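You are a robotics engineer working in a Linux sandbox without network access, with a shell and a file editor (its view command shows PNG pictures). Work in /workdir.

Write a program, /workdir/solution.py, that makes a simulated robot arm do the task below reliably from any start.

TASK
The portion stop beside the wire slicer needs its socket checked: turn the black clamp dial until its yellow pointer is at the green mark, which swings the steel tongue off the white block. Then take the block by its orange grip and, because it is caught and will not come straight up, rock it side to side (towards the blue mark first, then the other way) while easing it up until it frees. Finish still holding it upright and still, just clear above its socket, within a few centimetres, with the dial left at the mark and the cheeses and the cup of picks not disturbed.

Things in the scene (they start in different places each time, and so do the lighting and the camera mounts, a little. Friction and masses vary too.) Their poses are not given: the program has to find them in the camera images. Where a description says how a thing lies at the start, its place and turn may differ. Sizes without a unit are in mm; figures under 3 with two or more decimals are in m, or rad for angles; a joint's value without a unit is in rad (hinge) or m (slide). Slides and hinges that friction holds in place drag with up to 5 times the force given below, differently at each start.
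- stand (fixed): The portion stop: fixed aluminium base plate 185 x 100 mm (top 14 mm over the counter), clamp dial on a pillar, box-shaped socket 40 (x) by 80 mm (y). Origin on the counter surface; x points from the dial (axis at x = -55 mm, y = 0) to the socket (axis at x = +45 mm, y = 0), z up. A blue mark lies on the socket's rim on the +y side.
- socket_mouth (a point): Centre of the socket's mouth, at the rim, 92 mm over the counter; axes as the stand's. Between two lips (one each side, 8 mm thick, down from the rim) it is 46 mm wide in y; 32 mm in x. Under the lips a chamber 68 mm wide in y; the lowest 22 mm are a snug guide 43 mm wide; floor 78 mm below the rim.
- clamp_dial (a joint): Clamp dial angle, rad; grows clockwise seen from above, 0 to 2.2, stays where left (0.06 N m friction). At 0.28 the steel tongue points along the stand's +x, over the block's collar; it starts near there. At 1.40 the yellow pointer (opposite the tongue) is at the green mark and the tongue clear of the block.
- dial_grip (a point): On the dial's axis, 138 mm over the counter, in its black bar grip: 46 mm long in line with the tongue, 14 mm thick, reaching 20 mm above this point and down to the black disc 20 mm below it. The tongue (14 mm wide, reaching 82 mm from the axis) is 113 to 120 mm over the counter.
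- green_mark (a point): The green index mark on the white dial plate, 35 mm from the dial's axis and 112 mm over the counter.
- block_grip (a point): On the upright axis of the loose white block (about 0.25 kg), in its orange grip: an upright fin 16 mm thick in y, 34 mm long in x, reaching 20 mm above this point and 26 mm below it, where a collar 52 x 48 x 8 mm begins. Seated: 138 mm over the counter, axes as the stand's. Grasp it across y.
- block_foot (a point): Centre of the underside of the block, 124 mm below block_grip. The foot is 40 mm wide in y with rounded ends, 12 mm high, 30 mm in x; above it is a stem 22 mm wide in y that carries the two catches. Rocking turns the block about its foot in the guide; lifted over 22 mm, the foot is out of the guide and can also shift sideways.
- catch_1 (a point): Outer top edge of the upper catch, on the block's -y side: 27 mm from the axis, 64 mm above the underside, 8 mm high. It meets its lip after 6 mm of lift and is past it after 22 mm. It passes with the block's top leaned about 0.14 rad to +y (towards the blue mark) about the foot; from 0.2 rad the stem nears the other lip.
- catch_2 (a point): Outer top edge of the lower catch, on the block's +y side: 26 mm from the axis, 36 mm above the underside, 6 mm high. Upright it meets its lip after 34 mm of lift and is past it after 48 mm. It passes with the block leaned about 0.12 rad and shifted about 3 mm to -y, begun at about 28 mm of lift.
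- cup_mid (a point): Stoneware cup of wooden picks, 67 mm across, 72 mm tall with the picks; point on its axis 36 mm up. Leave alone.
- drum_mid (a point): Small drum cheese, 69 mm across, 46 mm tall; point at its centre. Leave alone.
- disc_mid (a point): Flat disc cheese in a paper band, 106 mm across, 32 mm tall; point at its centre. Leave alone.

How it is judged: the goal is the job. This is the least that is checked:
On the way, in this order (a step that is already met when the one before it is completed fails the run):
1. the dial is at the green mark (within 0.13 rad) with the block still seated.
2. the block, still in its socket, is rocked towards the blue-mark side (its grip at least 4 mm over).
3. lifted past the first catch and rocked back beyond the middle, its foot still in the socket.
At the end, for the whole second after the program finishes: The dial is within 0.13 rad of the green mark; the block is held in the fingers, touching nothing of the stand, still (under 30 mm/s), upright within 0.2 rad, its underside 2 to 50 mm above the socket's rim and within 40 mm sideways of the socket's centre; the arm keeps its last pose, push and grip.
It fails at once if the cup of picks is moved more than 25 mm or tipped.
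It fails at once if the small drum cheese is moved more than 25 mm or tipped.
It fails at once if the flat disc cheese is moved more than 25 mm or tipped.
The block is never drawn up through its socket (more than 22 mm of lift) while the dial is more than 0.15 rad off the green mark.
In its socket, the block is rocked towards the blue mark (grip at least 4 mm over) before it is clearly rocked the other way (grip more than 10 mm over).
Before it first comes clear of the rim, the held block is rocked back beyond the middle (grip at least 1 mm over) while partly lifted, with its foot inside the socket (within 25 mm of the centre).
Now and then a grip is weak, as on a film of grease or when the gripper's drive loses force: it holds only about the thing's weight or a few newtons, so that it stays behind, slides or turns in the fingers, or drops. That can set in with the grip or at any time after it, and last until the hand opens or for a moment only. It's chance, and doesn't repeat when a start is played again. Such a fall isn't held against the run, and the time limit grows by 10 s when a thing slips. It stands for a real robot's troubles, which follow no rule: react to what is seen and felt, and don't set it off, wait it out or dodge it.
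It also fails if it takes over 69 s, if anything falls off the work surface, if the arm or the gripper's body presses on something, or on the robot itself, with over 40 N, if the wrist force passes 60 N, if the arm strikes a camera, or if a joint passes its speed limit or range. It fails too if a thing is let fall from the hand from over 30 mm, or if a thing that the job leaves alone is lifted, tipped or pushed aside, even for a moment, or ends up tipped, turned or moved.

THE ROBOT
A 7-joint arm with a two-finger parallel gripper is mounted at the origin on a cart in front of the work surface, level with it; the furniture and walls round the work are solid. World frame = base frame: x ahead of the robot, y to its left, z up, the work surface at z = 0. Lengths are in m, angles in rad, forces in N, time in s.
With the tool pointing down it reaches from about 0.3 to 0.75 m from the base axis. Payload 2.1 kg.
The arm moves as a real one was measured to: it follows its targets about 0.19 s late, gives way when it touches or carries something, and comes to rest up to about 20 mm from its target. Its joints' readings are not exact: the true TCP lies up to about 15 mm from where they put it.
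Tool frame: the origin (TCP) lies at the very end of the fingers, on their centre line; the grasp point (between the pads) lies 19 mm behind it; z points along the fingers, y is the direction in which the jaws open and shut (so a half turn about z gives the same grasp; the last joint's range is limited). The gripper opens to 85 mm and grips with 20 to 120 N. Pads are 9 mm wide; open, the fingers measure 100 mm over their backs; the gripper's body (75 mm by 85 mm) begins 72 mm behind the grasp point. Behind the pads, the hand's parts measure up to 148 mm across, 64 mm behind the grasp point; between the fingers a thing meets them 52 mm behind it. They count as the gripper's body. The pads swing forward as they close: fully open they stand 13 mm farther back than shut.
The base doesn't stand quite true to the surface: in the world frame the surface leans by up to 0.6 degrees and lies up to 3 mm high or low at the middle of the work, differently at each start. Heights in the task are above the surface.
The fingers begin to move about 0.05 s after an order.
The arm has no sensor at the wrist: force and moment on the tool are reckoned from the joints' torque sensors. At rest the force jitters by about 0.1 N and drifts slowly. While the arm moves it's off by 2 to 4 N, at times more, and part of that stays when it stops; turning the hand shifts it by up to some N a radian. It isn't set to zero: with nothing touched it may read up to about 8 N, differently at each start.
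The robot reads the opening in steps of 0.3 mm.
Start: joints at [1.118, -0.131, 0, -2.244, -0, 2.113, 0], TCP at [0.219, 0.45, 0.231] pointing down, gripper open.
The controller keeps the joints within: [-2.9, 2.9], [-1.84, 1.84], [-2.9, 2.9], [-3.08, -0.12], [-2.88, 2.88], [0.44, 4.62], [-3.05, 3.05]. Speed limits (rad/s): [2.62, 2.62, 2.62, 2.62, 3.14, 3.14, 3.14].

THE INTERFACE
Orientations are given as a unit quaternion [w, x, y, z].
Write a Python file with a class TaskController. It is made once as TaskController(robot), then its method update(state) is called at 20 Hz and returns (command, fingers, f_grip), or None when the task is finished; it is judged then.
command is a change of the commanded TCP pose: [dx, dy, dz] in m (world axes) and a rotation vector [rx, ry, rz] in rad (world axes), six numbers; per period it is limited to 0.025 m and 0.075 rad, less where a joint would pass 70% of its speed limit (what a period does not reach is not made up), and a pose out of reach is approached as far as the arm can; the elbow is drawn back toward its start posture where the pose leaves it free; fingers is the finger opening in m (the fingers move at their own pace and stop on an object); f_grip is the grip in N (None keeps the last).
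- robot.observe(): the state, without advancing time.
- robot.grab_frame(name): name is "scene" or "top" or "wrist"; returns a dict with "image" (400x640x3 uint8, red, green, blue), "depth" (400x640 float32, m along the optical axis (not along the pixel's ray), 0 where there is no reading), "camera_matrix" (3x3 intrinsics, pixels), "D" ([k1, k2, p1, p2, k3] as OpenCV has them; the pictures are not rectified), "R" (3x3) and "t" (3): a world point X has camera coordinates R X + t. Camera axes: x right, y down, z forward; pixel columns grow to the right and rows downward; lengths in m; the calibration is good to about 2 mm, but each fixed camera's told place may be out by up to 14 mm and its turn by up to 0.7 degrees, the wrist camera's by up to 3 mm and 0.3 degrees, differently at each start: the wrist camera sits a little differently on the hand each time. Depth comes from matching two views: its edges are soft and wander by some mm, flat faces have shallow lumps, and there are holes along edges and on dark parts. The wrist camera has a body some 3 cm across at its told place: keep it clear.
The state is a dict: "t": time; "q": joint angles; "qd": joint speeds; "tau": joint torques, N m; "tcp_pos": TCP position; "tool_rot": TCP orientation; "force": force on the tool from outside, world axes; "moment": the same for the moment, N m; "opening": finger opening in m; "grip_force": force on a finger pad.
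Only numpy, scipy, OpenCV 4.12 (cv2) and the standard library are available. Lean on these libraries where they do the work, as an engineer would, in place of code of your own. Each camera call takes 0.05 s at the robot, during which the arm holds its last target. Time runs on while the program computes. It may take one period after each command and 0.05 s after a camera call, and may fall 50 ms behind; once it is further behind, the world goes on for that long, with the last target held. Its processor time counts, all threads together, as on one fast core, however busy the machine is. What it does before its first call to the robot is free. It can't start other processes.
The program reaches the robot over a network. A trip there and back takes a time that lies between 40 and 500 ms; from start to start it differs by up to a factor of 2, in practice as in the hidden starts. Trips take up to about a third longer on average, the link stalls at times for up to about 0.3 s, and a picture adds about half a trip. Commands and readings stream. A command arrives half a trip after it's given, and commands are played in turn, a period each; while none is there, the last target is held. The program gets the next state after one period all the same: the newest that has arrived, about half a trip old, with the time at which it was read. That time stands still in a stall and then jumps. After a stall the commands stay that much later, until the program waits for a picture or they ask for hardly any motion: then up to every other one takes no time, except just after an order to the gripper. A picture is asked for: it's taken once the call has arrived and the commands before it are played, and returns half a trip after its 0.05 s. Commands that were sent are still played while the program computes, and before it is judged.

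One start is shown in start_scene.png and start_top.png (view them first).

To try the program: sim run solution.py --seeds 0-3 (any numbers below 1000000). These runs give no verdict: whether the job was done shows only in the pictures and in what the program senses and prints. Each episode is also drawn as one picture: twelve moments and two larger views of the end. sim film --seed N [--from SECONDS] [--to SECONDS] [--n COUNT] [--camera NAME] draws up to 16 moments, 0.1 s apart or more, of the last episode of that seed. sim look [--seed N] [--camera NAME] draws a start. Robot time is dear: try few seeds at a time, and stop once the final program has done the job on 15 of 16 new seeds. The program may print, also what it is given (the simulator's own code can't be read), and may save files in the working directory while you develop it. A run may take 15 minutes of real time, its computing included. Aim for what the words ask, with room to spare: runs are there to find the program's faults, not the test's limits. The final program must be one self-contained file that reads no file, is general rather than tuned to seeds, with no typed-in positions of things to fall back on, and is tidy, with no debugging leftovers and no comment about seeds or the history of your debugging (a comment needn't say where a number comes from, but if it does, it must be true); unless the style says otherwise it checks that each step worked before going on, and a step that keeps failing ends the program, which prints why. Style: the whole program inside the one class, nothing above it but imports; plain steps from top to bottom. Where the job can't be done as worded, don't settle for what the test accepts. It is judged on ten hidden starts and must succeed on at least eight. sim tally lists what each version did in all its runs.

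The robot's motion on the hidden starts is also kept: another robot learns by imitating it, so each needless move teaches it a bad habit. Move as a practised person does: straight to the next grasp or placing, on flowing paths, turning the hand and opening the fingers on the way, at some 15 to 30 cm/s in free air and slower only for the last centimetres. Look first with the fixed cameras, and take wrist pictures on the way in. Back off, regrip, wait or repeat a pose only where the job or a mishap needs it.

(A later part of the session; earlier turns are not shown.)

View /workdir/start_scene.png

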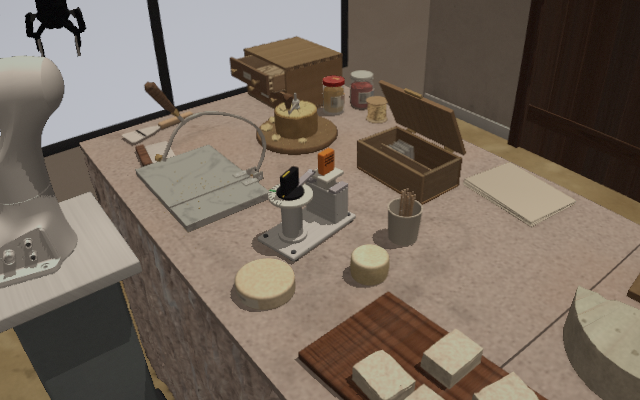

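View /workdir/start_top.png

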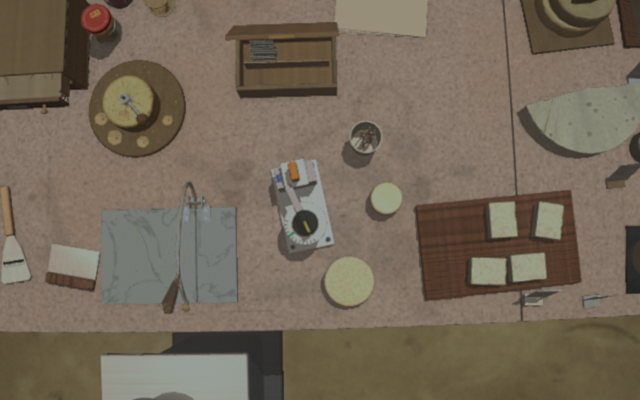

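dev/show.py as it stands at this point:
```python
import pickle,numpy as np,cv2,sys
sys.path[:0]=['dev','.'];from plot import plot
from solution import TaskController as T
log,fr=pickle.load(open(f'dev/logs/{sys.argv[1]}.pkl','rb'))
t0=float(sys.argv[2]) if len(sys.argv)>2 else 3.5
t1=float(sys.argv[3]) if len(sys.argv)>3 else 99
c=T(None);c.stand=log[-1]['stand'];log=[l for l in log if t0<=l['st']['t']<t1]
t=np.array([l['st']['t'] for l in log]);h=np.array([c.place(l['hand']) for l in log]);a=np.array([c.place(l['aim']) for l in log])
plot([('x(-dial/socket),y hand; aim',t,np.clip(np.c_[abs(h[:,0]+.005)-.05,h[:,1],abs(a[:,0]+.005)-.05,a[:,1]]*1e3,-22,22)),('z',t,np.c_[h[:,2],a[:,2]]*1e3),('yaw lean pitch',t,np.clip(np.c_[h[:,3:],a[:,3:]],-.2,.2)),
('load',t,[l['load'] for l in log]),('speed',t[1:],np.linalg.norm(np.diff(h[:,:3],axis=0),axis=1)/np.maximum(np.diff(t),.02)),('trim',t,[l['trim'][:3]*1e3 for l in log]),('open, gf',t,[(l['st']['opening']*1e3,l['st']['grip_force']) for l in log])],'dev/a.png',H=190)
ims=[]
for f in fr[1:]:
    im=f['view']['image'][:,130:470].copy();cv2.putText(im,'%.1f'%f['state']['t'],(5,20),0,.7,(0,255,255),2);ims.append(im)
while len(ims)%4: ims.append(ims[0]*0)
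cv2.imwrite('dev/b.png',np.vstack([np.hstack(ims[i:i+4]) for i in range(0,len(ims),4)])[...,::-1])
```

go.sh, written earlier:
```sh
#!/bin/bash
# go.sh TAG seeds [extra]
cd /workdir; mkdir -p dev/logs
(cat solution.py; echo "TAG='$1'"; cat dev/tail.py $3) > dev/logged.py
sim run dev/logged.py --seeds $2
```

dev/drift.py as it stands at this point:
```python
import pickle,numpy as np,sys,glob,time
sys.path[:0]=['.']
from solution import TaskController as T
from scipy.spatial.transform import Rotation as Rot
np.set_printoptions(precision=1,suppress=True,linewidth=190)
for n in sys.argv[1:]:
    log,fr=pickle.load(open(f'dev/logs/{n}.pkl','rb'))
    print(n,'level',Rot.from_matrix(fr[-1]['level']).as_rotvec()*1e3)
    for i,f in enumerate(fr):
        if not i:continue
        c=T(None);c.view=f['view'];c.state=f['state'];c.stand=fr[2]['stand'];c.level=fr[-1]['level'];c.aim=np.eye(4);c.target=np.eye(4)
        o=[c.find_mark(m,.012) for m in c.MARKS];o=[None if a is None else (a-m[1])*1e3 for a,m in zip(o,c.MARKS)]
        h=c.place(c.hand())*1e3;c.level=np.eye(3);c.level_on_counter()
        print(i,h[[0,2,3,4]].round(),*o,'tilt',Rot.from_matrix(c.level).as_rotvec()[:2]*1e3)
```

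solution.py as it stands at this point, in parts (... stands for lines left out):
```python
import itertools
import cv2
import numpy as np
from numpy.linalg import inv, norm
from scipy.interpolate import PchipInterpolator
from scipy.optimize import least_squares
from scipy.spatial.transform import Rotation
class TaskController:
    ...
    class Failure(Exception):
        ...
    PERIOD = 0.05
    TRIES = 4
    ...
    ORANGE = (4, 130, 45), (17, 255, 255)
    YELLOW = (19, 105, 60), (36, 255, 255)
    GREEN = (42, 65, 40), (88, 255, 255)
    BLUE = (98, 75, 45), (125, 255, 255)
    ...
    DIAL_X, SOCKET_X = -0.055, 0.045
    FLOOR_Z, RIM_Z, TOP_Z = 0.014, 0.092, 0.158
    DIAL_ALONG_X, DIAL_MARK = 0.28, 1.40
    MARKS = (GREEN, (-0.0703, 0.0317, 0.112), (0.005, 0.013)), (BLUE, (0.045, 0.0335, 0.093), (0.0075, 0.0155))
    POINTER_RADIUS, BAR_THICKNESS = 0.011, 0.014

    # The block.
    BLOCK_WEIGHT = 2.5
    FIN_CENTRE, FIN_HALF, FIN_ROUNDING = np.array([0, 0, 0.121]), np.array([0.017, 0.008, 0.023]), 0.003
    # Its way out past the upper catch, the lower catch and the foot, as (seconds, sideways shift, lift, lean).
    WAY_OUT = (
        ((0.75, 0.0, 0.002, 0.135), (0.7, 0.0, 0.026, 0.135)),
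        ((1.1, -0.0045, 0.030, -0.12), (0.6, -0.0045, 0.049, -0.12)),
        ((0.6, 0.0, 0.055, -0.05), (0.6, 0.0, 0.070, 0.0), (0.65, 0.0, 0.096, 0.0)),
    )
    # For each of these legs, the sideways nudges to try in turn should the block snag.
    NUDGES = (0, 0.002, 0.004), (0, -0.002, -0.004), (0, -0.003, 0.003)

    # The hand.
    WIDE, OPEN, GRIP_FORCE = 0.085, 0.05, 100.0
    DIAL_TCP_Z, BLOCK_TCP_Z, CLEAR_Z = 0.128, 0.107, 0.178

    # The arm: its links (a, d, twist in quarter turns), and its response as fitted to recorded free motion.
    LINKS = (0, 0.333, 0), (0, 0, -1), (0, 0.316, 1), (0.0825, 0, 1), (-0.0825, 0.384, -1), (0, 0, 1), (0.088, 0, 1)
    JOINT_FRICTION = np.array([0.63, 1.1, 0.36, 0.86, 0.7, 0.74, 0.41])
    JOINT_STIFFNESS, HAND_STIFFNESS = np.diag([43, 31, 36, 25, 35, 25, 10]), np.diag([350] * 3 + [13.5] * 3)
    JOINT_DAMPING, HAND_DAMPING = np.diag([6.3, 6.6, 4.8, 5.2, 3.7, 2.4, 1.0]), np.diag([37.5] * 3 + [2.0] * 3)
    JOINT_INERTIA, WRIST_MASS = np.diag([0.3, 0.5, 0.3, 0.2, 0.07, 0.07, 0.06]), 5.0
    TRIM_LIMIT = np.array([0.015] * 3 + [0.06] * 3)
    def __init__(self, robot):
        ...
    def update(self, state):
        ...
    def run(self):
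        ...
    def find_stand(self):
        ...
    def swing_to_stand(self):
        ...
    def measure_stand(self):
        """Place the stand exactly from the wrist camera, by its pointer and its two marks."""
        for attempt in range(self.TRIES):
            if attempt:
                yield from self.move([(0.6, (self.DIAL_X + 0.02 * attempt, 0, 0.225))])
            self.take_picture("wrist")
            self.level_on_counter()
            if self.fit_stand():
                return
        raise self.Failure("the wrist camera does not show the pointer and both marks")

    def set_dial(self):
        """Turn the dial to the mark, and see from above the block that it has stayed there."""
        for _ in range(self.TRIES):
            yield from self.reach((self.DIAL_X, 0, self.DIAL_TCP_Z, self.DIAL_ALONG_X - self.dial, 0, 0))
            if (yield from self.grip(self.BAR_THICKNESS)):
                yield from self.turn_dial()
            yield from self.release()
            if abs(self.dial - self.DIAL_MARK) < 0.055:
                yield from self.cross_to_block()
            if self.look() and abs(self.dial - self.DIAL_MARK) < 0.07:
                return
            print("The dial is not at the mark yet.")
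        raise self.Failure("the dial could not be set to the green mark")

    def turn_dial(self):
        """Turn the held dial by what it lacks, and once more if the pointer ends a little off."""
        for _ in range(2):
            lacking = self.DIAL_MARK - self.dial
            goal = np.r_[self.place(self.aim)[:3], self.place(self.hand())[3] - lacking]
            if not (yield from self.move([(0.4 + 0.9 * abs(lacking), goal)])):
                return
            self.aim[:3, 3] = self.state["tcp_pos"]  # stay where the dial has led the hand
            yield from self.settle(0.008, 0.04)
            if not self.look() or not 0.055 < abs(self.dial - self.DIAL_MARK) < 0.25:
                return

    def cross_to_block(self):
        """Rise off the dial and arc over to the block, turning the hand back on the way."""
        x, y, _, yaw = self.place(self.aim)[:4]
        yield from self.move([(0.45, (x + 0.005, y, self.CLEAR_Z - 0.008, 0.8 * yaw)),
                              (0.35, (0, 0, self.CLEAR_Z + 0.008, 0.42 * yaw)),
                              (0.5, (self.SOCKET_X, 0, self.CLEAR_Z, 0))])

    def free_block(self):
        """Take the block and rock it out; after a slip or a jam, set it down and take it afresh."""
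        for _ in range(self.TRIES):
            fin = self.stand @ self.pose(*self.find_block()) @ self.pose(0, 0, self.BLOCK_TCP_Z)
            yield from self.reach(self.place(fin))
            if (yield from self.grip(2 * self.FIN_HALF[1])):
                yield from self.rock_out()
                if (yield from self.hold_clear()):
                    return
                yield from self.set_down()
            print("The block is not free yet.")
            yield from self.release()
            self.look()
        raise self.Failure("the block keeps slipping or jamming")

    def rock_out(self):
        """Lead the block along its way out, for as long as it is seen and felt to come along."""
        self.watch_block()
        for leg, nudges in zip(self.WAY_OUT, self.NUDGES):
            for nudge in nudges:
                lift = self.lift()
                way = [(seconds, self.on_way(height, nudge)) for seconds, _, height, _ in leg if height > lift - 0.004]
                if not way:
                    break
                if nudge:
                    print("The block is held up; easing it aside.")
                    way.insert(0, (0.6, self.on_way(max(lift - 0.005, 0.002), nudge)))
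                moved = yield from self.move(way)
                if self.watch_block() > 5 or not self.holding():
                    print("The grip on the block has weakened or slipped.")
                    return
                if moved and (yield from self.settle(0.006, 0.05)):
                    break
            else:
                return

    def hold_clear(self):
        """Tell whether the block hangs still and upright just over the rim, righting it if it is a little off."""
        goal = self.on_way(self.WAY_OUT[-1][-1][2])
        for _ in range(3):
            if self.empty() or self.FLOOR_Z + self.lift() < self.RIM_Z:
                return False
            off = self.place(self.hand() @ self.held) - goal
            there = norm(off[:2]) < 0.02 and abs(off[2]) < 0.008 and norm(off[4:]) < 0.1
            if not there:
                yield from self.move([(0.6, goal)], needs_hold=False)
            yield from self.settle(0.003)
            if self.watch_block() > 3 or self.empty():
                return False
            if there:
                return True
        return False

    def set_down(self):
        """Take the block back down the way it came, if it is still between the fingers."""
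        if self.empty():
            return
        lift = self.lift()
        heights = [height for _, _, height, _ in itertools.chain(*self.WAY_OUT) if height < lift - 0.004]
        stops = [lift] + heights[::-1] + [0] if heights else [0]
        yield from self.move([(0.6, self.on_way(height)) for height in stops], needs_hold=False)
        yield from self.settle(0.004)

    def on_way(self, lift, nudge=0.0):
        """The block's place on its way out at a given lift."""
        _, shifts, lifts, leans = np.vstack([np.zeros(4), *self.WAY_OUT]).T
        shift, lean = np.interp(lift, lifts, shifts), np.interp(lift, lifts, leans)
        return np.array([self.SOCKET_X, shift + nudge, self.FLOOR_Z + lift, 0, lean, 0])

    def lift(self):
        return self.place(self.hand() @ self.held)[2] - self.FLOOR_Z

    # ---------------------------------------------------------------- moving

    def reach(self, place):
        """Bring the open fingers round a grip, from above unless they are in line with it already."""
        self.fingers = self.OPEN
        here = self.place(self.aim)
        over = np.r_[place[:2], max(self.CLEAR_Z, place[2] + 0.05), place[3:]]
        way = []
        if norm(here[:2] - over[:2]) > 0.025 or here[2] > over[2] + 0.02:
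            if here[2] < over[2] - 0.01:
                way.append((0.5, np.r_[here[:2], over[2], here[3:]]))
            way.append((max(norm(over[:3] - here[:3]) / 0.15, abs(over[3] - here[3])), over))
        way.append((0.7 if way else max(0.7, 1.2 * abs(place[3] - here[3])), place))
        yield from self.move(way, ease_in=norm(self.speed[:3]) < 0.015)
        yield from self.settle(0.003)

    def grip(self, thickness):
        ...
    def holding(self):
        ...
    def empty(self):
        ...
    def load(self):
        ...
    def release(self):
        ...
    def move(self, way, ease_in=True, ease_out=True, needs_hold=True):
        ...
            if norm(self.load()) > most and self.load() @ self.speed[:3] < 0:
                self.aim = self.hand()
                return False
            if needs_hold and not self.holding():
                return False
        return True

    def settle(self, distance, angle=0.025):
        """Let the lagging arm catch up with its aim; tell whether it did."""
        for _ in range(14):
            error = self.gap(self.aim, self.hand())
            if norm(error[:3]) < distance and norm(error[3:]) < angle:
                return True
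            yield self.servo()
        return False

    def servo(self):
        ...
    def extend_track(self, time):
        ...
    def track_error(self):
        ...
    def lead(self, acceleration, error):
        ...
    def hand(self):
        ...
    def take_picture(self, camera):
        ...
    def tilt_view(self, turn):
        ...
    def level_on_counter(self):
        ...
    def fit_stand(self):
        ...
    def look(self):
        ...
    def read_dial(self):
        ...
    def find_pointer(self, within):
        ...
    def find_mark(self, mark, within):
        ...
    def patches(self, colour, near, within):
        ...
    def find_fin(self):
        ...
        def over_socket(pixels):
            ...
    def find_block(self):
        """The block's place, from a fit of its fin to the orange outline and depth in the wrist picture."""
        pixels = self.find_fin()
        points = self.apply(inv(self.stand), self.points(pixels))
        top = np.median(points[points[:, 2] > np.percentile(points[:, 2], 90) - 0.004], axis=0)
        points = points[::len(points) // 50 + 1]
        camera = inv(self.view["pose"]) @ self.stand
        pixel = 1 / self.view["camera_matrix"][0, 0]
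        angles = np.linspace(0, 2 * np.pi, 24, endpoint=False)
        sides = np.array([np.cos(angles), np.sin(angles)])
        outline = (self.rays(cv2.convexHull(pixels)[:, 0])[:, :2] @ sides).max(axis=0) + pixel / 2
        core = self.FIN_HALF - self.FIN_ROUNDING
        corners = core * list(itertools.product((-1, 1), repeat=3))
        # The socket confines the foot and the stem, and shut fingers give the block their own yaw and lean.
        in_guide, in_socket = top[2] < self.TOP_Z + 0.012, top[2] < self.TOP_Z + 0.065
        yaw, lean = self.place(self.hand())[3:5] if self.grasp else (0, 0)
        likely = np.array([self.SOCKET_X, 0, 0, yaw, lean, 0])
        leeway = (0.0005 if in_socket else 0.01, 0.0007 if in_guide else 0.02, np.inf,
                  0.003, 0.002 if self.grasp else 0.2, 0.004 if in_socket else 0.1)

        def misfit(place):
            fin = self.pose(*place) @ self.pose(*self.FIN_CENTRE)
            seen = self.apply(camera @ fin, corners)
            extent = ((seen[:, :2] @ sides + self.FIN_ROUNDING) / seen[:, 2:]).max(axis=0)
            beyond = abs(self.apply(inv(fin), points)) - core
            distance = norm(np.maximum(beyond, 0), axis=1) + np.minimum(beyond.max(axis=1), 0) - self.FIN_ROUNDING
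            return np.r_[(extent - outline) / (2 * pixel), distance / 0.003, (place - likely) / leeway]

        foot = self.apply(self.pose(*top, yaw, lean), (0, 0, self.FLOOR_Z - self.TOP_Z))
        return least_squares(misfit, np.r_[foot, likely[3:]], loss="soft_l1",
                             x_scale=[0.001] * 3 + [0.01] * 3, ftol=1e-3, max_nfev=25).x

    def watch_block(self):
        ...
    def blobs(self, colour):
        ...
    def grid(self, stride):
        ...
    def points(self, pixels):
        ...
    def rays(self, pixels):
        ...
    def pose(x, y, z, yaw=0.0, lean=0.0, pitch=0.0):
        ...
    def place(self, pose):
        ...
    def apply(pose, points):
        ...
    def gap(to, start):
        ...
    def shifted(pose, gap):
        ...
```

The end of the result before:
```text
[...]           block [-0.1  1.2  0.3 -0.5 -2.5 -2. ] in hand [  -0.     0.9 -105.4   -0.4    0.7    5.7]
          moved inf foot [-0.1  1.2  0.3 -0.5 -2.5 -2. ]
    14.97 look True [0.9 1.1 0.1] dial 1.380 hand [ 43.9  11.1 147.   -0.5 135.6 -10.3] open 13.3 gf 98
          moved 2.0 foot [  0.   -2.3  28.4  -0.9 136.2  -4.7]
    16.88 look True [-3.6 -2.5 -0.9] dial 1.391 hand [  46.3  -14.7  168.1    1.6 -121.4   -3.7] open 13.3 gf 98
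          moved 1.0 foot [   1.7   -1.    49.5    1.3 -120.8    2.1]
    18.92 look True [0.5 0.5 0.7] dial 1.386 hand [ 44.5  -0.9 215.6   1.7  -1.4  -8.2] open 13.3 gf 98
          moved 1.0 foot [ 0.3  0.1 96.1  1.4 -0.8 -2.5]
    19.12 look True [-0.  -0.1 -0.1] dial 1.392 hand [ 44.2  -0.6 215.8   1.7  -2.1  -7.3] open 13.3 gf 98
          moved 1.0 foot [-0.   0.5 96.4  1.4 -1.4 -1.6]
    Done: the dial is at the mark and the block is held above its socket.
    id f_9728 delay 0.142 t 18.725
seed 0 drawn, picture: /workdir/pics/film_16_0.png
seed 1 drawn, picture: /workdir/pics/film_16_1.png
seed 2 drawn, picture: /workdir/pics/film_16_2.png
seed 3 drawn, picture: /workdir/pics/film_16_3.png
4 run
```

```bash
cd /workdir; python3 - <<'E'
s=open('solution.py').read()
def rep(a,b):
    global s
    assert s.count(a)==1,a
    s=s.replace(a,b)
rep("((1.1, -0.0045, 0.030, -0.12), (0.6, -0.0045, 0.049, -0.12))","((1.1, -0.0055, 0.030, -0.12), (0.6, -0.0055, 0.049, -0.12))")
rep("""        stops = [lift] + heights[::-1] + [0] if heights else [0]
        yield from self.move([(0.6, self.on_way(height)) for height in stops], needs_hold=False)
""","""        places = np.array([self.on_way(height) for height in ([lift, *heights[::-1], 0] if heights else [0])])
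        seconds = 0.45 + 2.2 * abs(np.diff(places[:, 4], prepend=self.place(self.aim)[4]))
        yield from self.move(zip(seconds, places), needs_hold=False)
""")
open('solution.py','w').write(s)
E
cat > dev/cases.py <<'E'
CASES={'4316':('block',.084,2,.0175),'4772':('block',.088,999,.0165),'1082':('block',.074,8,.022),'9728':('none',.3,999,.03)}
_ow=TaskController.on_way
TaskController.on_way=lambda s,l,n=0.:_ow(s,l,n+(.007 if s.id.endswith('9728') and l>.027 else 0))
E
dev/go.sh g 0-3 "dev/fault.py dev/cases.py" | cut -c1-150 | awk '/^seed/{c=0} {c++} c<3||c>10'
```

```text
seed 0: ran (30.63 s)
  peaks (forces smoothed over 0.04 s; joint_speed as a share of its limit): {'wrist_N': 8.71, 'joint_speed': 0.42}
    10.26 look True [ 0.  -0.1  0.2] dial 1.392 hand [ 44.9  -1.6 120.4  -1.4  -4.8  -4. ] open 15.8 gf 6
          moved 1.0 foot [ 0.3  0.9  0.5 -1.6 -4.1 -0.2]
    The grip on the block has weakened or slipped.
    The block is not free yet.
    11.10 look False [ 0.1 -0.1 -0.1] dial 1.392 hand [ 45.6  -2.1 121.1  -1.4  -1.4  -5.9] open 49.7 gf 0
          block [-0.1 -0.1  0.3 -0.1  1.6 -1.1] in hand 
    12.47 look True [0.1 0.  0.1] dial 1.392 hand [ 44.4  -0.3 120.5   1.6  -2.   -2. ] open 13.3 gf 98
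          block [ 0.1  1.4  0.4  1.3 -1.2  0.4] in hand [   0.5    1.5 -106.1   -0.3    0.8    2.4]
          moved inf foot [ 0.1  1.4  0.4  1.3 -1.2  0.4]
    14.12 look True [0.5 0.9 0.1] dial 1.392 hand [ 43.9  10.1 147.1  -2.2 136.3  -4.9] open 13.3 gf 98
          moved 0.0 foot [ -0.1  -2.9  27.8  -2.5 137.   -2.5]
    16.00 look True [-1.5 -3.1 -1.4] dial 1.400 hand [  45.2  -15.2  169.3    1.7 -122.6   -1. ] open 13.3 gf 98
          moved 1.0 foot [   0.8   -0.7   50.1    1.5 -121.8    1.4]
    FAULT block 0.084 2 17.75
    18.04 look True [0.4 0.5 0.4] dial 1.399 hand [ 44.4  -1.2 217.9   2.   -4.   -5.7] open 13.3 gf 98
          block [  1.5   1.7  91.9   2.3  -3.7 -13.5] in hand [   1.4    2.4 -111.9    0.3    0.3   -7.8]
          moved 4.0 foot [  1.5   1.7  91.9   2.3  -3.7 -13.5]
    18.22 look True [-0.1 -0.   0.2] dial 1.403 hand [ 44.5  -1.2 219.5   2.   -3.9  -7. ] open 13.3 gf 98
          block [  2.  -27.7  39.1   2.   -4.8   7.8] in hand [   1.3  -27.2 -166.3    0.    -0.9   14.8]
          moved 52.0 foot [  2.  -27.7  39.1   2.   -4.8   7.8]
    The block is not free yet.
    22.10 look True [0.8 1.2 0.3] dial 1.398 hand [ 38.8  26.2 177.7  -1.6   0.4  -9.1] open 49.1 gf 0
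          block [  0.9  -0.7  15.7  -0.1 258.5   3.6] in hand 
    24.18 look True [1.2 2.3 0.3] dial 1.394 hand [ 46.4  20.5 132.8  -3.3 265.2   1. ] open 14.5 gf 48
          block [  0.3  -4.9  17.2  -3.7 265.3   1.6] in hand [  -0.9    2.1 -104.6   -0.3    0.1    0.8]
          moved inf foot [  0.3  -4.9  17.2  -3.7 265.3   1.6]
    25.07 look True [-0.6 -1.1  0.1] dial 1.388 hand [ 45.7  14.7 145.   -1.  133.5   0.2] open 14.8 gf 44
          moved 0.0 foot [ -0.2   2.8  27.1  -1.4 133.6   0.9]
    26.92 look True [-2.2 -2.9 -1.2] dial 1.396 hand [  48.7  -15.8  167.6    0.3 -120.3   -2.6] open 14.8 gf 43
          moved 2.0 foot [   3.1   -1.2   50.    -0.1 -120.2   -1.7]
    29.12 look True [1.1 0.6 0.6] dial 1.399 hand [ 44.8  -1.5 214.7   3.1  -3.8  -1.7] open 14.8 gf 43
          moved 2.0 foot [-0.9  1.  96.   2.8 -3.7 -1. ]
    29.29 look True [-0.1 -0.2 -0.2] dial 1.405 hand [ 44.5  -1.3 215.1   3.1  -3.9  -0.9] open 14.8 gf 43
          moved 2.0 foot [-1.3  1.2 96.4  2.8 -3.7 -0.1]
    Done: the dial is at the mark and the block is held above its socket.
    id g_4316 delay 0.142 t 28.8
seed 1: ran (22.86 s)
  peaks (forces smoothed over 0.04 s; joint_speed as a share of its limit): {'wrist_N': 51.11, 'joint_speed': 0.58}
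    11.09 look True [1.7 1.1 0.1] dial 1.376 hand [ 43.4  13.1 144.4  -1.8 136.8  -8. ] open 13.3 gf 98
          moved 1.0 foot [ -0.4  -1.9  26.5  -2.1 136.1  -4.3]
    12.93 look True [-4.  -2.1 -1.3] dial 1.386 hand [  46.   -14.4  167.9    2.8 -121.3   -2.5] open 13.3 gf 98
          moved 0.0 foot [   1.6   -2.3   49.7    2.6 -122.     1.3]
    FAULT block 0.088 999 14.68
    14.90 look True [1.2 0.9 1.4] dial 1.383 hand [ 44.1  -0.6 215.5  -0.7   2.1  -8. ] open 13.3 gf 98
          moved 0.0 foot [ 0.3 -1.5 96.6 -1.   1.4 -4.2]
    15.03 look True [-0.1  0.   0.1] dial 1.379 hand [ 44.5  -1.1 219.3  -0.9   4.9 -10.5] open 13.3 gf 98
          block [-0.3 15.8 23.7 -0.3  5.5 -2.3] in hand [  -1.7   17.8 -181.5    0.6    0.6    8.2]
          moved 73.0 foot [-0.3 15.8 23.7 -0.3  5.5 -2.3]
    The block is not free yet.
    17.31 look True [-0.1 -0.1  0.3] dial 1.385 hand [ 46.2 -16.6 192.1   0.4  -2.6  -5.9] open 42.4 gf 0
          block [  0.2  -1.4  12.9  -0.2 307.1   0.5] in hand 
    The block is not free yet.
    Stopped: the fingers do not open.
    id g_4772 delay 0.1 t 21.5083
seed 2: ran (21.67 s, 0.06 s of it while the program computed)
  peaks (forces smoothed over 0.04 s; joint_speed as a share of its limit): {'wrist_N': 6.56, 'joint_speed': 0.51}
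    11.67 look True [0.9 0.5 0.2] dial 1.380 hand [ 44.8  10.1 145.1  -1.  135.8  -6.4] open 13.3 gf 98
          moved 0.0 foot [  0.2  -2.6  27.4  -1.2 136.5  -4.2]
    13.53 look True [-2.8 -2.6 -1.5] dial 1.388 hand [  47.   -15.2  167.9    2.8 -124.7   -1.9] open 13.3 gf 98
          moved 0.0 foot [   1.9   -0.9   50.4    2.6 -124.     0.3]
    FAULT block 0.074 8 15.08
    15.55 look True [0.7 0.3 0.6] dial 1.386 hand [ 45.4  -1.7 219.6   1.7  -2.3  -9.2] open 13.3 gf 98
          block [  92.6    1.6   64.8    1.7   -2.2 -344.8] in hand [  90.9    2.8 -141.6    0.     0.1 -335.6]
          moved 56.0 foot [  92.6    1.6   64.8    1.7   -2.2 -344.8]
    The grip on the block has weakened or slipped.
    The block is not free yet.
    20.27 look True [ 0.5 -1.5 -1.8] dial 1.382 hand [  4.5  -0.2 175.6  -0.7  -3.8 340.2] open 49.4 gf 0
    Stopped: the block is not to be seen in or over its socket.
    id g_1082 delay 0.133 t 20.1
seed 3: ran (20.77 s)
  peaks (forces smoothed over 0.04 s; joint_speed as a share of its limit): {'wrist_N': 16.45, 'joint_speed': 0.39}
    12.08 look True [ 1.1  1.1 -0. ] dial 1.380 hand [ 44.1  10.2 146.9   0.3 137.8  -8.7] open 13.3 gf 98
          moved 1.7 foot [  0.   -3.3  28.8   0.  138.6  -4.5]
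    13.97 look True [-2.9 -2.5 -0.7] dial 1.388 hand [  46.1   -9.4  150.    -1.  -123.9    0.4] open 13.3 gf 98
          moved 0.0 foot [   1.1    4.5   32.    -1.3 -123.1    4.7]
    The block is held up; easing it aside.
    17.18 look True [-0.9  0.1 -0.2] dial 1.395 hand [  45.8  -13.5  172.1    2.8 -118.3   -7.1] open 13.3 gf 100
          moved 1.0 foot [   1.5   -0.2   54.     2.6 -117.6   -2.9]
    19.23 look True [0.6 0.4 0.5] dial 1.386 hand [ 42.6   5.7 217.    0.6   0.8  -3.1] open 13.3 gf 100
          moved 1.0 foot [-2.1  6.5 98.1  0.4  1.6  1.1]
    19.42 look True [ 0.  -0.1 -0. ] dial 1.385 hand [ 42.5   6.  217.1   0.9   0.4  -2.5] open 13.3 gf 100
          moved 1.0 foot [-2.3  6.9 98.2  0.7  1.2  1.8]
    Done: the dial is at the mark and the block is held above its socket.
    id g_9728 delay 0.142 t 19.025
seed 0 drawn, picture: /workdir/pics/film_20_0.png
seed 1 drawn, picture: /workdir/pics/film_20_1.png
seed 2 drawn, picture: /workdir/pics/film_20_2.png
seed 3 drawn, picture: /workdir/pics/film_20_3.png
4 run
```

```bash
cd /workdir; sim film --seed 1 --from 14.8 --to 21.5 --n 12 --camera wrist; sim film --seed 2 --from 15 --to 20.3 --n 12 --camera wrist; python3 dev/show.py g_4772 14; python3 - <<'E'
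import pickle
log,fr=pickle.load(open('/workdir/dev/logs/g_4316.pkl','rb'))
for a,b in((9.7,11),(23.6,24.6)):print([(round(l['st']['t'],2),round(l['st']['opening']*1e3,1),round(l['st']['grip_force'],1)) for l in log if a<l['st']['t']<b])
E
```

View /workdir/dev/a.png

```text
picture: /workdir/pics/part_0_1.png
picture: /workdir/pics/part_1_2.png
[(9.74, 13.9, 77.2), (9.79, 13.3, 97.7), (10.03, 15.8, 11.1), (10.26, 15.8, 6.3), (10.31, 15.8, 6.2), (10.36, 15.8, 6.1), (10.41, 15.8, 6.0), (10.46, 15.8, 6.0), (10.51, 15.8, 6.0), (10.56, 15.8, 6.0), (10.61, 15.8, 6.0), (10.66, 15.8, 6.0), (10.71, 15.8, 6.0), (10.76, 15.8, 6.0), (10.81, 15.8, 6.0), (10.86, 16.4, 0.0)]
[(23.65, 49.4, 0.0), (23.7, 42.7, 0.0), (23.75, 35.5, 0.0), (23.8, 27.9, 0.0), (23.85, 20.3, 0.0), (23.9, 13.9, 77.2), (23.95, 13.3, 97.3), (24.18, 14.5, 48.1), (24.23, 14.8, 44.3), (24.28, 14.8, 43.9), (24.33, 14.8, 43.8), (24.38, 14.8, 43.8), (24.43, 14.8, 43.7), (24.48, 14.8, 43.6), (24.53, 14.8, 43.7), (24.58, 14.8, 43.7)]
```

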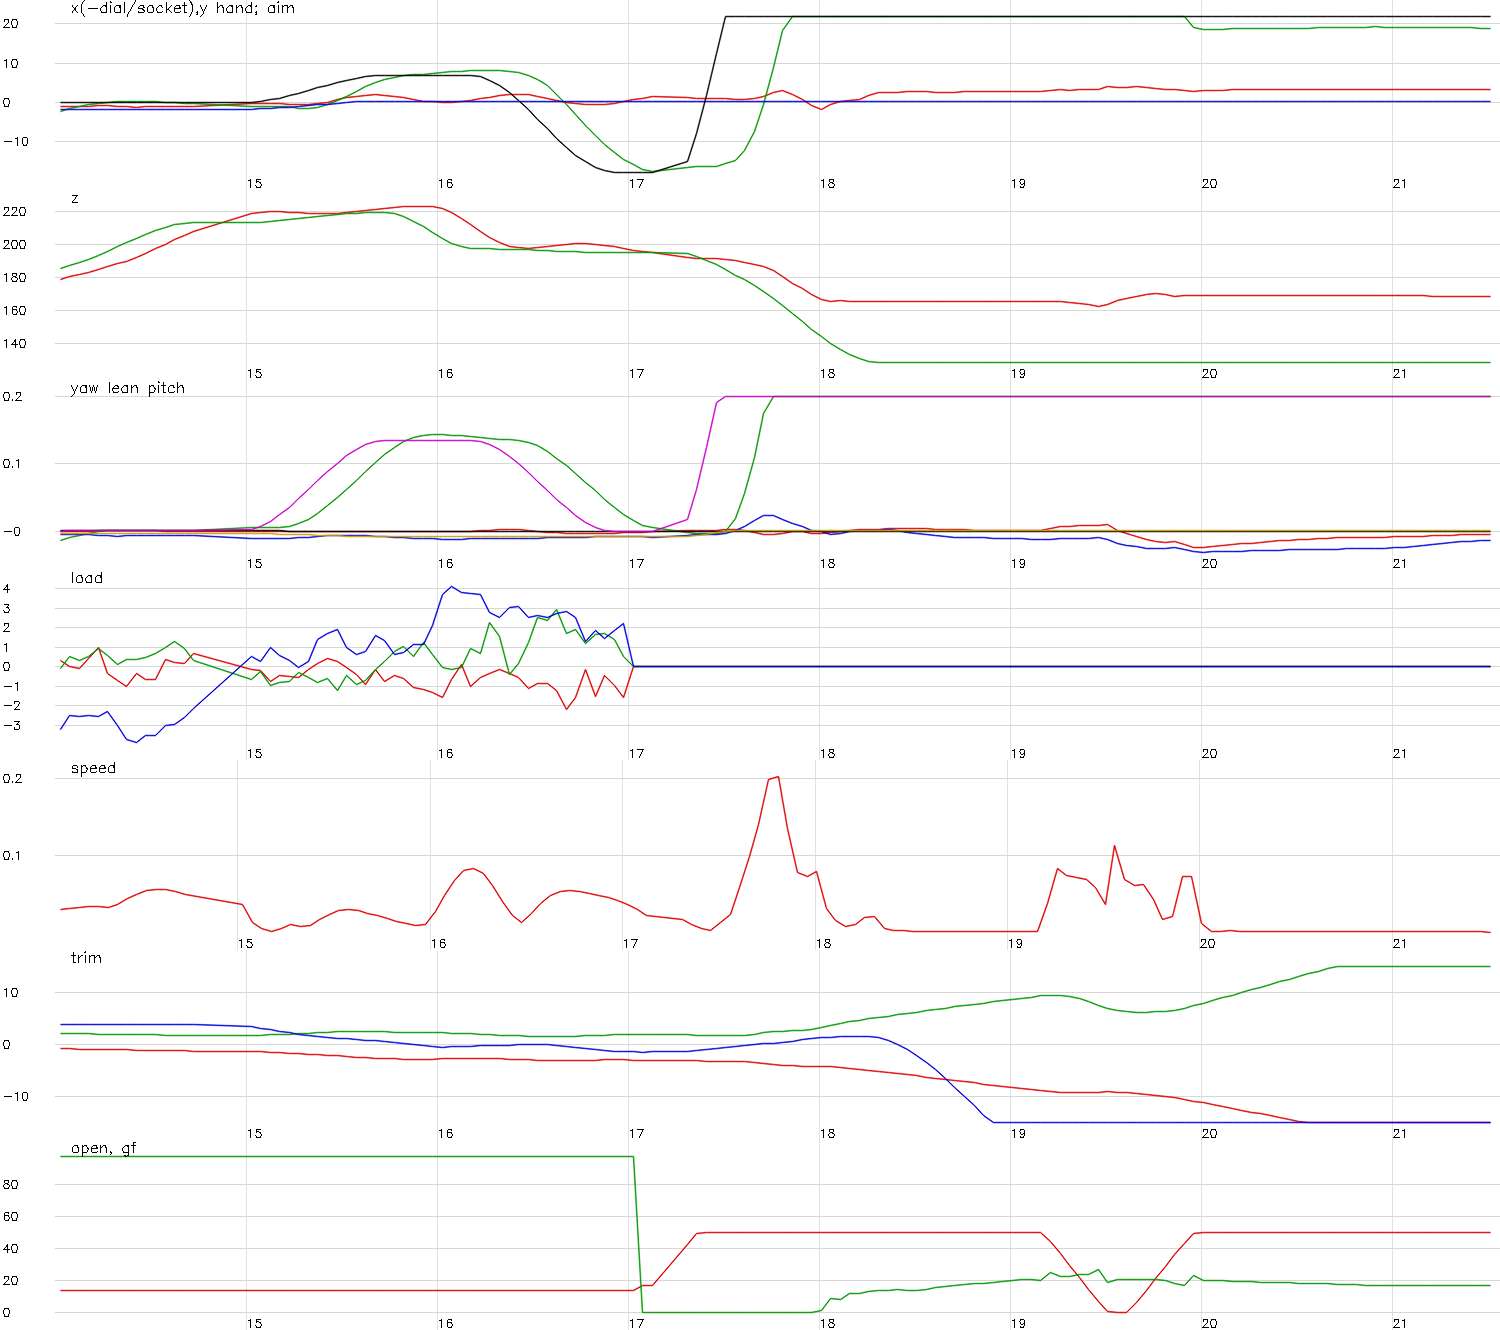

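View /workdir/pics/part_0_1.png

View /workdir/pics/part_1_2.png

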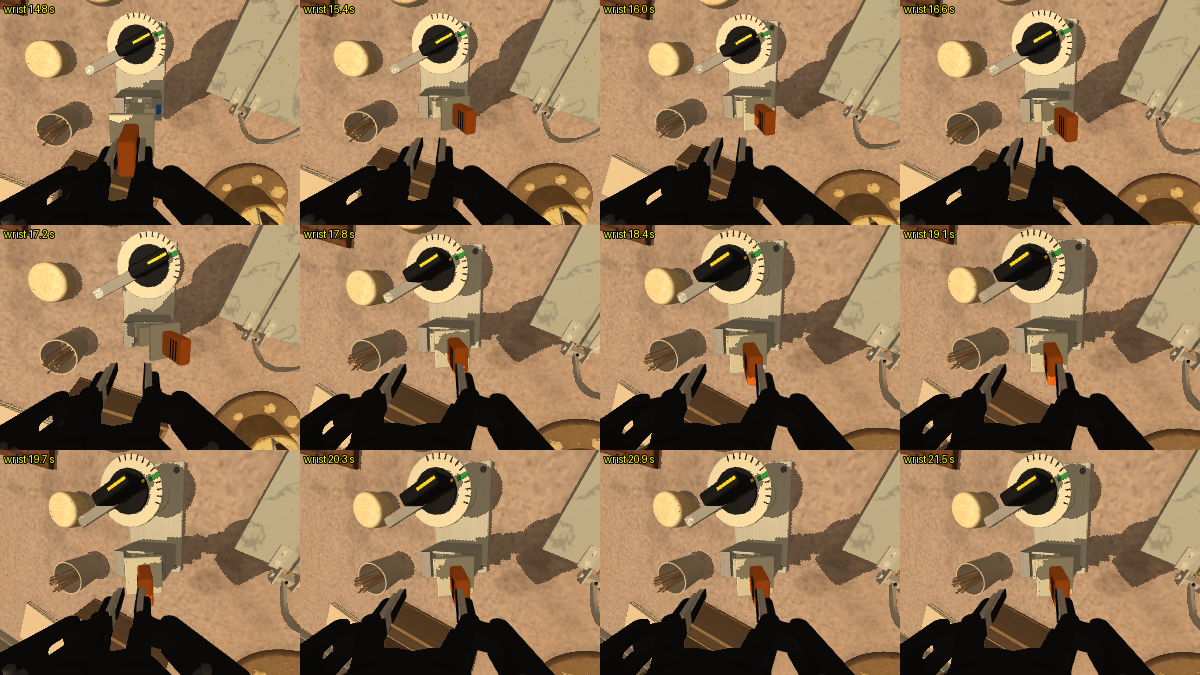

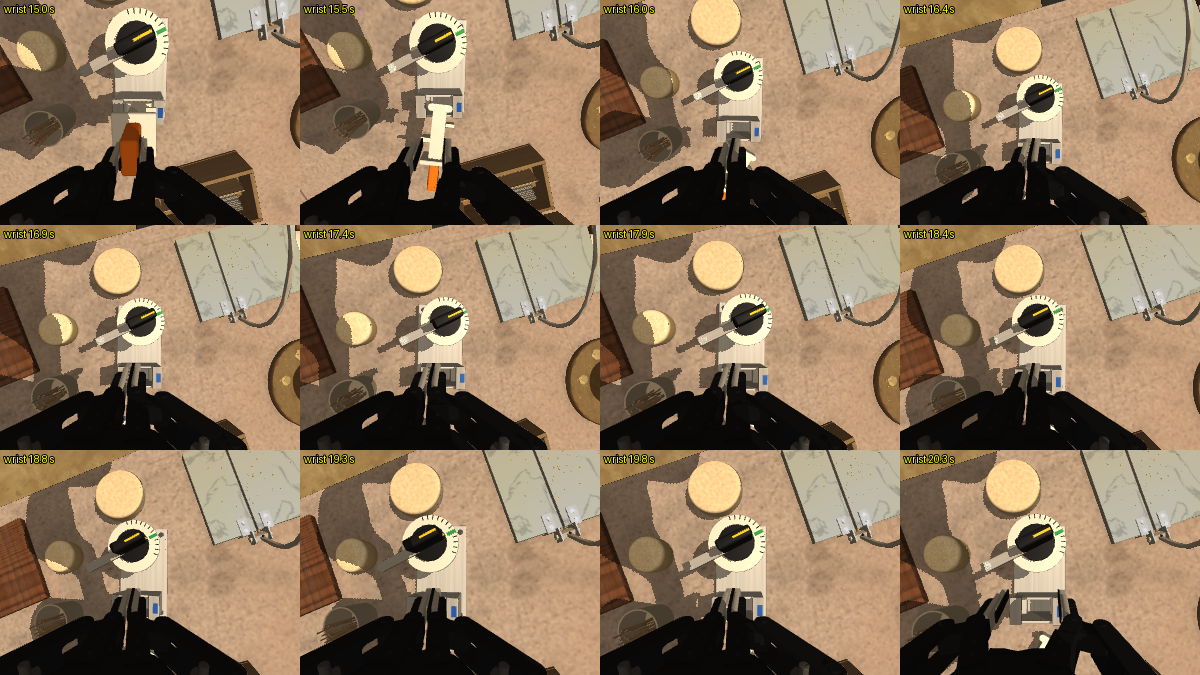

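```bash
cd /workdir; python3 - <<'E'
s=open('solution.py').read()
def rep(a,b):
    global s
    assert s.count(a)==1,a
    s=s.replace(a,b)
def between(a,b,new):
    global s
    i=s.index(a);j=s.index(b,i);s=s[:i]+new+s[j:]
rep("TRIES = 4","TRIES = 5")
rep("0.085, 0.05, 100.0","0.085, 0.056, 100.0")
rep("for attempt in range(self.TRIES):","for attempt in range(3):")
between("    def set_dial(self):","    def cross_to_block",'''    def set_dial(self):
        """Turn the dial to the mark, and see from above the block that it has stayed there."""
        for _ in range(self.TRIES):
            bar = self.stand @ self.pose(self.DIAL_X, 0, self.DIAL_TCP_Z, self.DIAL_ALONG_X - self.dial)
            turned = False
            if (yield from self.reach(bar)) and (yield from self.grip(self.BAR_THICKNESS)):
                turned = yield from self.turn_dial()
            yield from self.release()
            if turned or self.dial_seen_at_mark(0.055):
                yield from self.cross_to_block()
                if self.dial_seen_at_mark(0.075):
                    return
            print("The dial is not at the mark yet.")
        raise self.Failure("the dial could not be set to the green mark")

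    def turn_dial(self):
        """Turn the held dial by what it lacks, twice if it ends a little off; tell whether it got to the mark."""
        for _ in range(2):
            lacking = self.DIAL_MARK - self.dial
            way = [(0.4 + 0.9 * abs(lacking), np.r_[self.place(self.aim)[:3], self.place(self.hand())[3] - lacking])]
            if not (yield from self.move(way, stop=lambda: not self.holding() or norm(self.load()) > 30)):
                return False
            self.aim[:3, 3] = self.state["tcp_pos"]  # stay where the dial has led the hand
            yield from self.settle(0.008, 0.04)
            if self.dial_seen_at_mark(0.055):
                return True
            if abs(self.dial - self.DIAL_MARK) > 0.25:
                break
        return False

''')
between("            yield from self.reach(self.place(fin))","                yield from self.rock_out()",'''            if (yield from self.reach(fin)) and (yield from self.grip(2 * self.FIN_HALF[1])):
''')
rep("moved = yield from self.move(way)\n","moved = yield from self.move(way, stop=lambda: self.blocked(self.load()) or not self.holding())\n")
rep("self.move([(0.6, goal)], needs_hold=False)","self.move([(0.6, goal)], stop=self.empty)")
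between("    def set_down(self):","    def on_way",'''    def set_down(self):
        """Take the block back down the way it came, feeling for the mouth if it lands on the rim."""
        for along in (0, 0.002, -0.002, 0.004, -0.004):
            lift, lean = self.lift(), self.place(self.aim)[4]
            if self.empty() or (lift < 0.003 and abs(lean) < 0.04):
                return
            heights = [height for _, _, height, _ in itertools.chain(*self.WAY_OUT) if height < lift - 0.004]
            places = np.array([self.on_way(height) for height in ([lift, *heights[::-1], 0] if heights else [0])])
            places[:2, 0] += along
            seconds = 0.45 + 2.2 * abs(np.diff(places[:, 4], prepend=lean))
            yield from self.move(zip(seconds, places), stop=lambda: self.blocked(self.load()) or self.empty())
            yield from self.settle(0.004)
            if self.FLOOR_Z + min(lift + 0.004, self.lift() + 0.04) < self.RIM_Z:
                return
            self.watch_block()

''')
between("    def reach(self, place):","    def settle(",'''    def reach(self, grip):
        """Bring the open fingers round a grip, along its upright axis; tell whether they got there."""
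        self.fingers = self.OPEN
        here, goal, over = (self.place(pose) for pose in (self.aim, grip, grip @ self.pose(0, 0, 0.052)))
        x, y, z = self.apply(inv(grip), self.aim[:3, 3])
        places = [goal]
        if np.hypot(x, y) > 0.012 or z > 0.075:
            places = [over, goal] if z > 0.045 else [np.r_[here[:2], over[2], here[3:]], over, goal]
        steps = np.diff([here] + places, axis=0)
        seconds = np.maximum(norm(steps[:, :3], axis=1) / 0.15, norm(steps[:, 3:] * (1.2, 3, 3), axis=1))
        seconds = np.maximum(seconds, (0.3, 0.3, 0.7)[-len(places):])
        free, moving = self.state["force"], norm(self.speed[:3]) > 0.015
        if (yield from self.move(zip(seconds, places), ease_in=not moving,
                                 stop=lambda: self.blocked((self.state["force"] - free) * (0, 0, 1)))):
            yield from self.settle(0.003)
            if norm(self.gap(grip, self.hand())[:3]) < 0.007:
                return True
        print("The fingers have met something on the way in.")
        yield from self.move([(0.7, over)])
        return False

    def grip(self, thickness):
        """Shut the fingers; tell whether they press firmly on something about that thick."""
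        self.fingers = 0.0
        touched = np.inf
        for _ in range(40):
            yield self.servo()
            if self.state["opening"] < thickness + 0.002:
                touched = min(touched, self.state["t"])
            if self.state["t"] > touched + (0.09 if self.state["grip_force"] > 0.9 * self.GRIP_FORCE else 0.19):
                break
        self.grasp = self.state
        return self.holding() and -0.006 < self.state["opening"] - thickness < 0.002

    def release(self):
        self.fingers, self.grasp, self.held = self.OPEN, None, None
        for _ in range(40):
            yield self.servo()
            if self.state["opening"] > 0.022:
                return
        raise self.Failure("the fingers do not open")

    def holding(self):
        """Whether the grasp feels as firm as it should."""
        return (self.state["grip_force"] > 0.75 * self.GRIP_FORCE
                and abs(self.state["opening"] - self.grasp["opening"]) < 0.003)

    def empty(self):
        """Whether the block is felt or seen to have left the fingers."""
        x, y, z = self.apply(self.held, (0, 0, self.TOP_Z - self.FLOOR_Z))
        return self.state["opening"] < 0.007 or abs(x) > 0.02 or abs(y) > 0.008 or z < 0.003

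    def load(self):
        return self.state["force"] - self.grasp["force"]

    def blocked(self, load):
        """Tell whether a load opposes the motion, and if so stop pushing."""
        if norm(load) < 13 or load @ self.speed[:3] >= 0:
            return False
        self.aim = self.hand()
        return True

    def move(self, way, ease_in=True, ease_out=True, stop=lambda: False):
        """Lead the hand, or the block if it is held, smoothly through `way`, a series of (seconds, place).

        Returns False if `stop` cut it short.
        """
        held = np.eye(4) if self.held is None else self.held
        times, places = [0.0], [self.place(self.aim @ held)]
        for seconds, place in way:
            times.append(times[-1] + seconds)
            places.append(np.pad(place, (0, 6 - len(place))))
        end = times[-1]
        # A repeated place makes the curve start or end at rest.
        if ease_in:
            times, places = [-1] + times, places[:1] + places
        if ease_out:
            times, places = times + [end + 1], places + places[-1:]
        for place in PchipInterpolator(times, places)(np.linspace(0, end, round(end / self.PERIOD) + 1)[1:]):
            self.aim = self.stand @ self.pose(*place) @ inv(held)
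            yield self.servo()
            if stop():
                return False
        return True

''')
rep("""            if self.FLOOR_Z + min(lift + 0.004, self.lift() + 0.04) < self.RIM_Z:
                return
            self.watch_block()
""","""            self.watch_block()
            if self.FLOOR_Z + self.lift() < self.RIM_Z - 0.006:
                return
""")
open('solution.py','w').write(s)
E
cat > dev/pitch.py <<'E'
import pickle,numpy as np,sys
np.set_printoptions(precision=1,suppress=True,linewidth=190)
src=open('solution.py').read()
V={'base':[], 'toponly':[("points = points[::len(points) // 50 + 1]","points=points[points[:,2]>top[2]-.004];points = points[::len(points) // 50 + 1]")],
'dil':[("+ pixel / 2","+ pixel")],'r2':[("0.023]), 0.003","0.023]), 0.002")],'r4':[("0.023]), 0.003","0.023]), 0.004")],
'sunk':[("0, 0, 0.121]","0, 0, 0.1195]"),("0.008, 0.023]","0.008, 0.0245]")]}
V['top+sunk']=V['toponly']+V['sunk'];V['top+dil']=V['toponly']+V['dil']
L=[pickle.load(open(f'dev/logs/{n}.pkl','rb'))[1] for n in 'b_4316 b_4772 b_1082 f_9728 f_4772 f_1082'.split()]
for k,v in V.items():
    s=src
    for a,b in v: assert a in s;s=s.replace(a,b)
    g={};exec(s,g);o=[]
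    for fr in L:
        f=fr[-1];c=g['TaskController'](None);c.view=f['view'];c.state=f['state'];c.grasp=f['grasp'];c.stand=f['stand'];c.level=f['level']
        o.append((c.find_block()-(.045,0,.014,0,0,0))*1e3)
    o=np.array(o);print(k,'x',o[:,0],'z',o[:,2],'pitch',o[:,5])
E
python3 dev/pitch.py
```

```text
base x [2.1 3.8 3.2 3.3 6.2 4.1] z [96.5 96.5 96.7 96.7 96.3 97.1] pitch [-20.3 -29.4 -29.4 -27.8 -54.8 -44.9]
toponly x [2.1 3.4 3.7 3.4 6.6 3.9] z [96.7 96.3 97.  96.7 96.3 96.9] pitch [-20.7 -25.1 -34.7 -27.9 -58.3 -42.5]
dil x [-0.   1.6  1.1  1.2  4.   2. ] z [96.6 96.5 96.8 96.7 96.2 97.1] pitch [ -2.8 -10.9 -12.6 -10.2 -36.2 -27.7]
r2 x [ 6.9  9.1  8.   8.5 11.9  8.7] z [96.6 96.8 96.7 97.  96.7 97.2] pitch [ -61.3  -75.3  -70.   -73.2 -103.7  -83.8]
r4 x [-2.8 -1.5 -1.6 -1.6  1.4 -0.9] z [96.9 96.7 97.1 97.  96.4 97.3] pitch [ 20.2  15.8  10.   13.7 -15.   -2.9]
sunk x [ 5.8  7.5  6.7  7.  10.4  7.5] z [96.7 96.9 96.9 97.  96.7 97.4] pitch [-48.1 -58.7 -56.1 -56.6 -87.5 -70.5]
top+sunk x [ 5.5  6.9  7.3  7.  10.2  7.3] z [96.8 96.5 97.2 96.8 96.6 97.1] pitch [-45.7 -50.9 -61.7 -54.7 -85.5 -67.8]
top+dil x [0.  1.4 1.4 1.3 4.5 1.7] z [96.7 96.4 97.  96.7 96.2 96.9] pitch [ -3.6  -9.1 -15.4 -10.7 -40.8 -24.6]
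```

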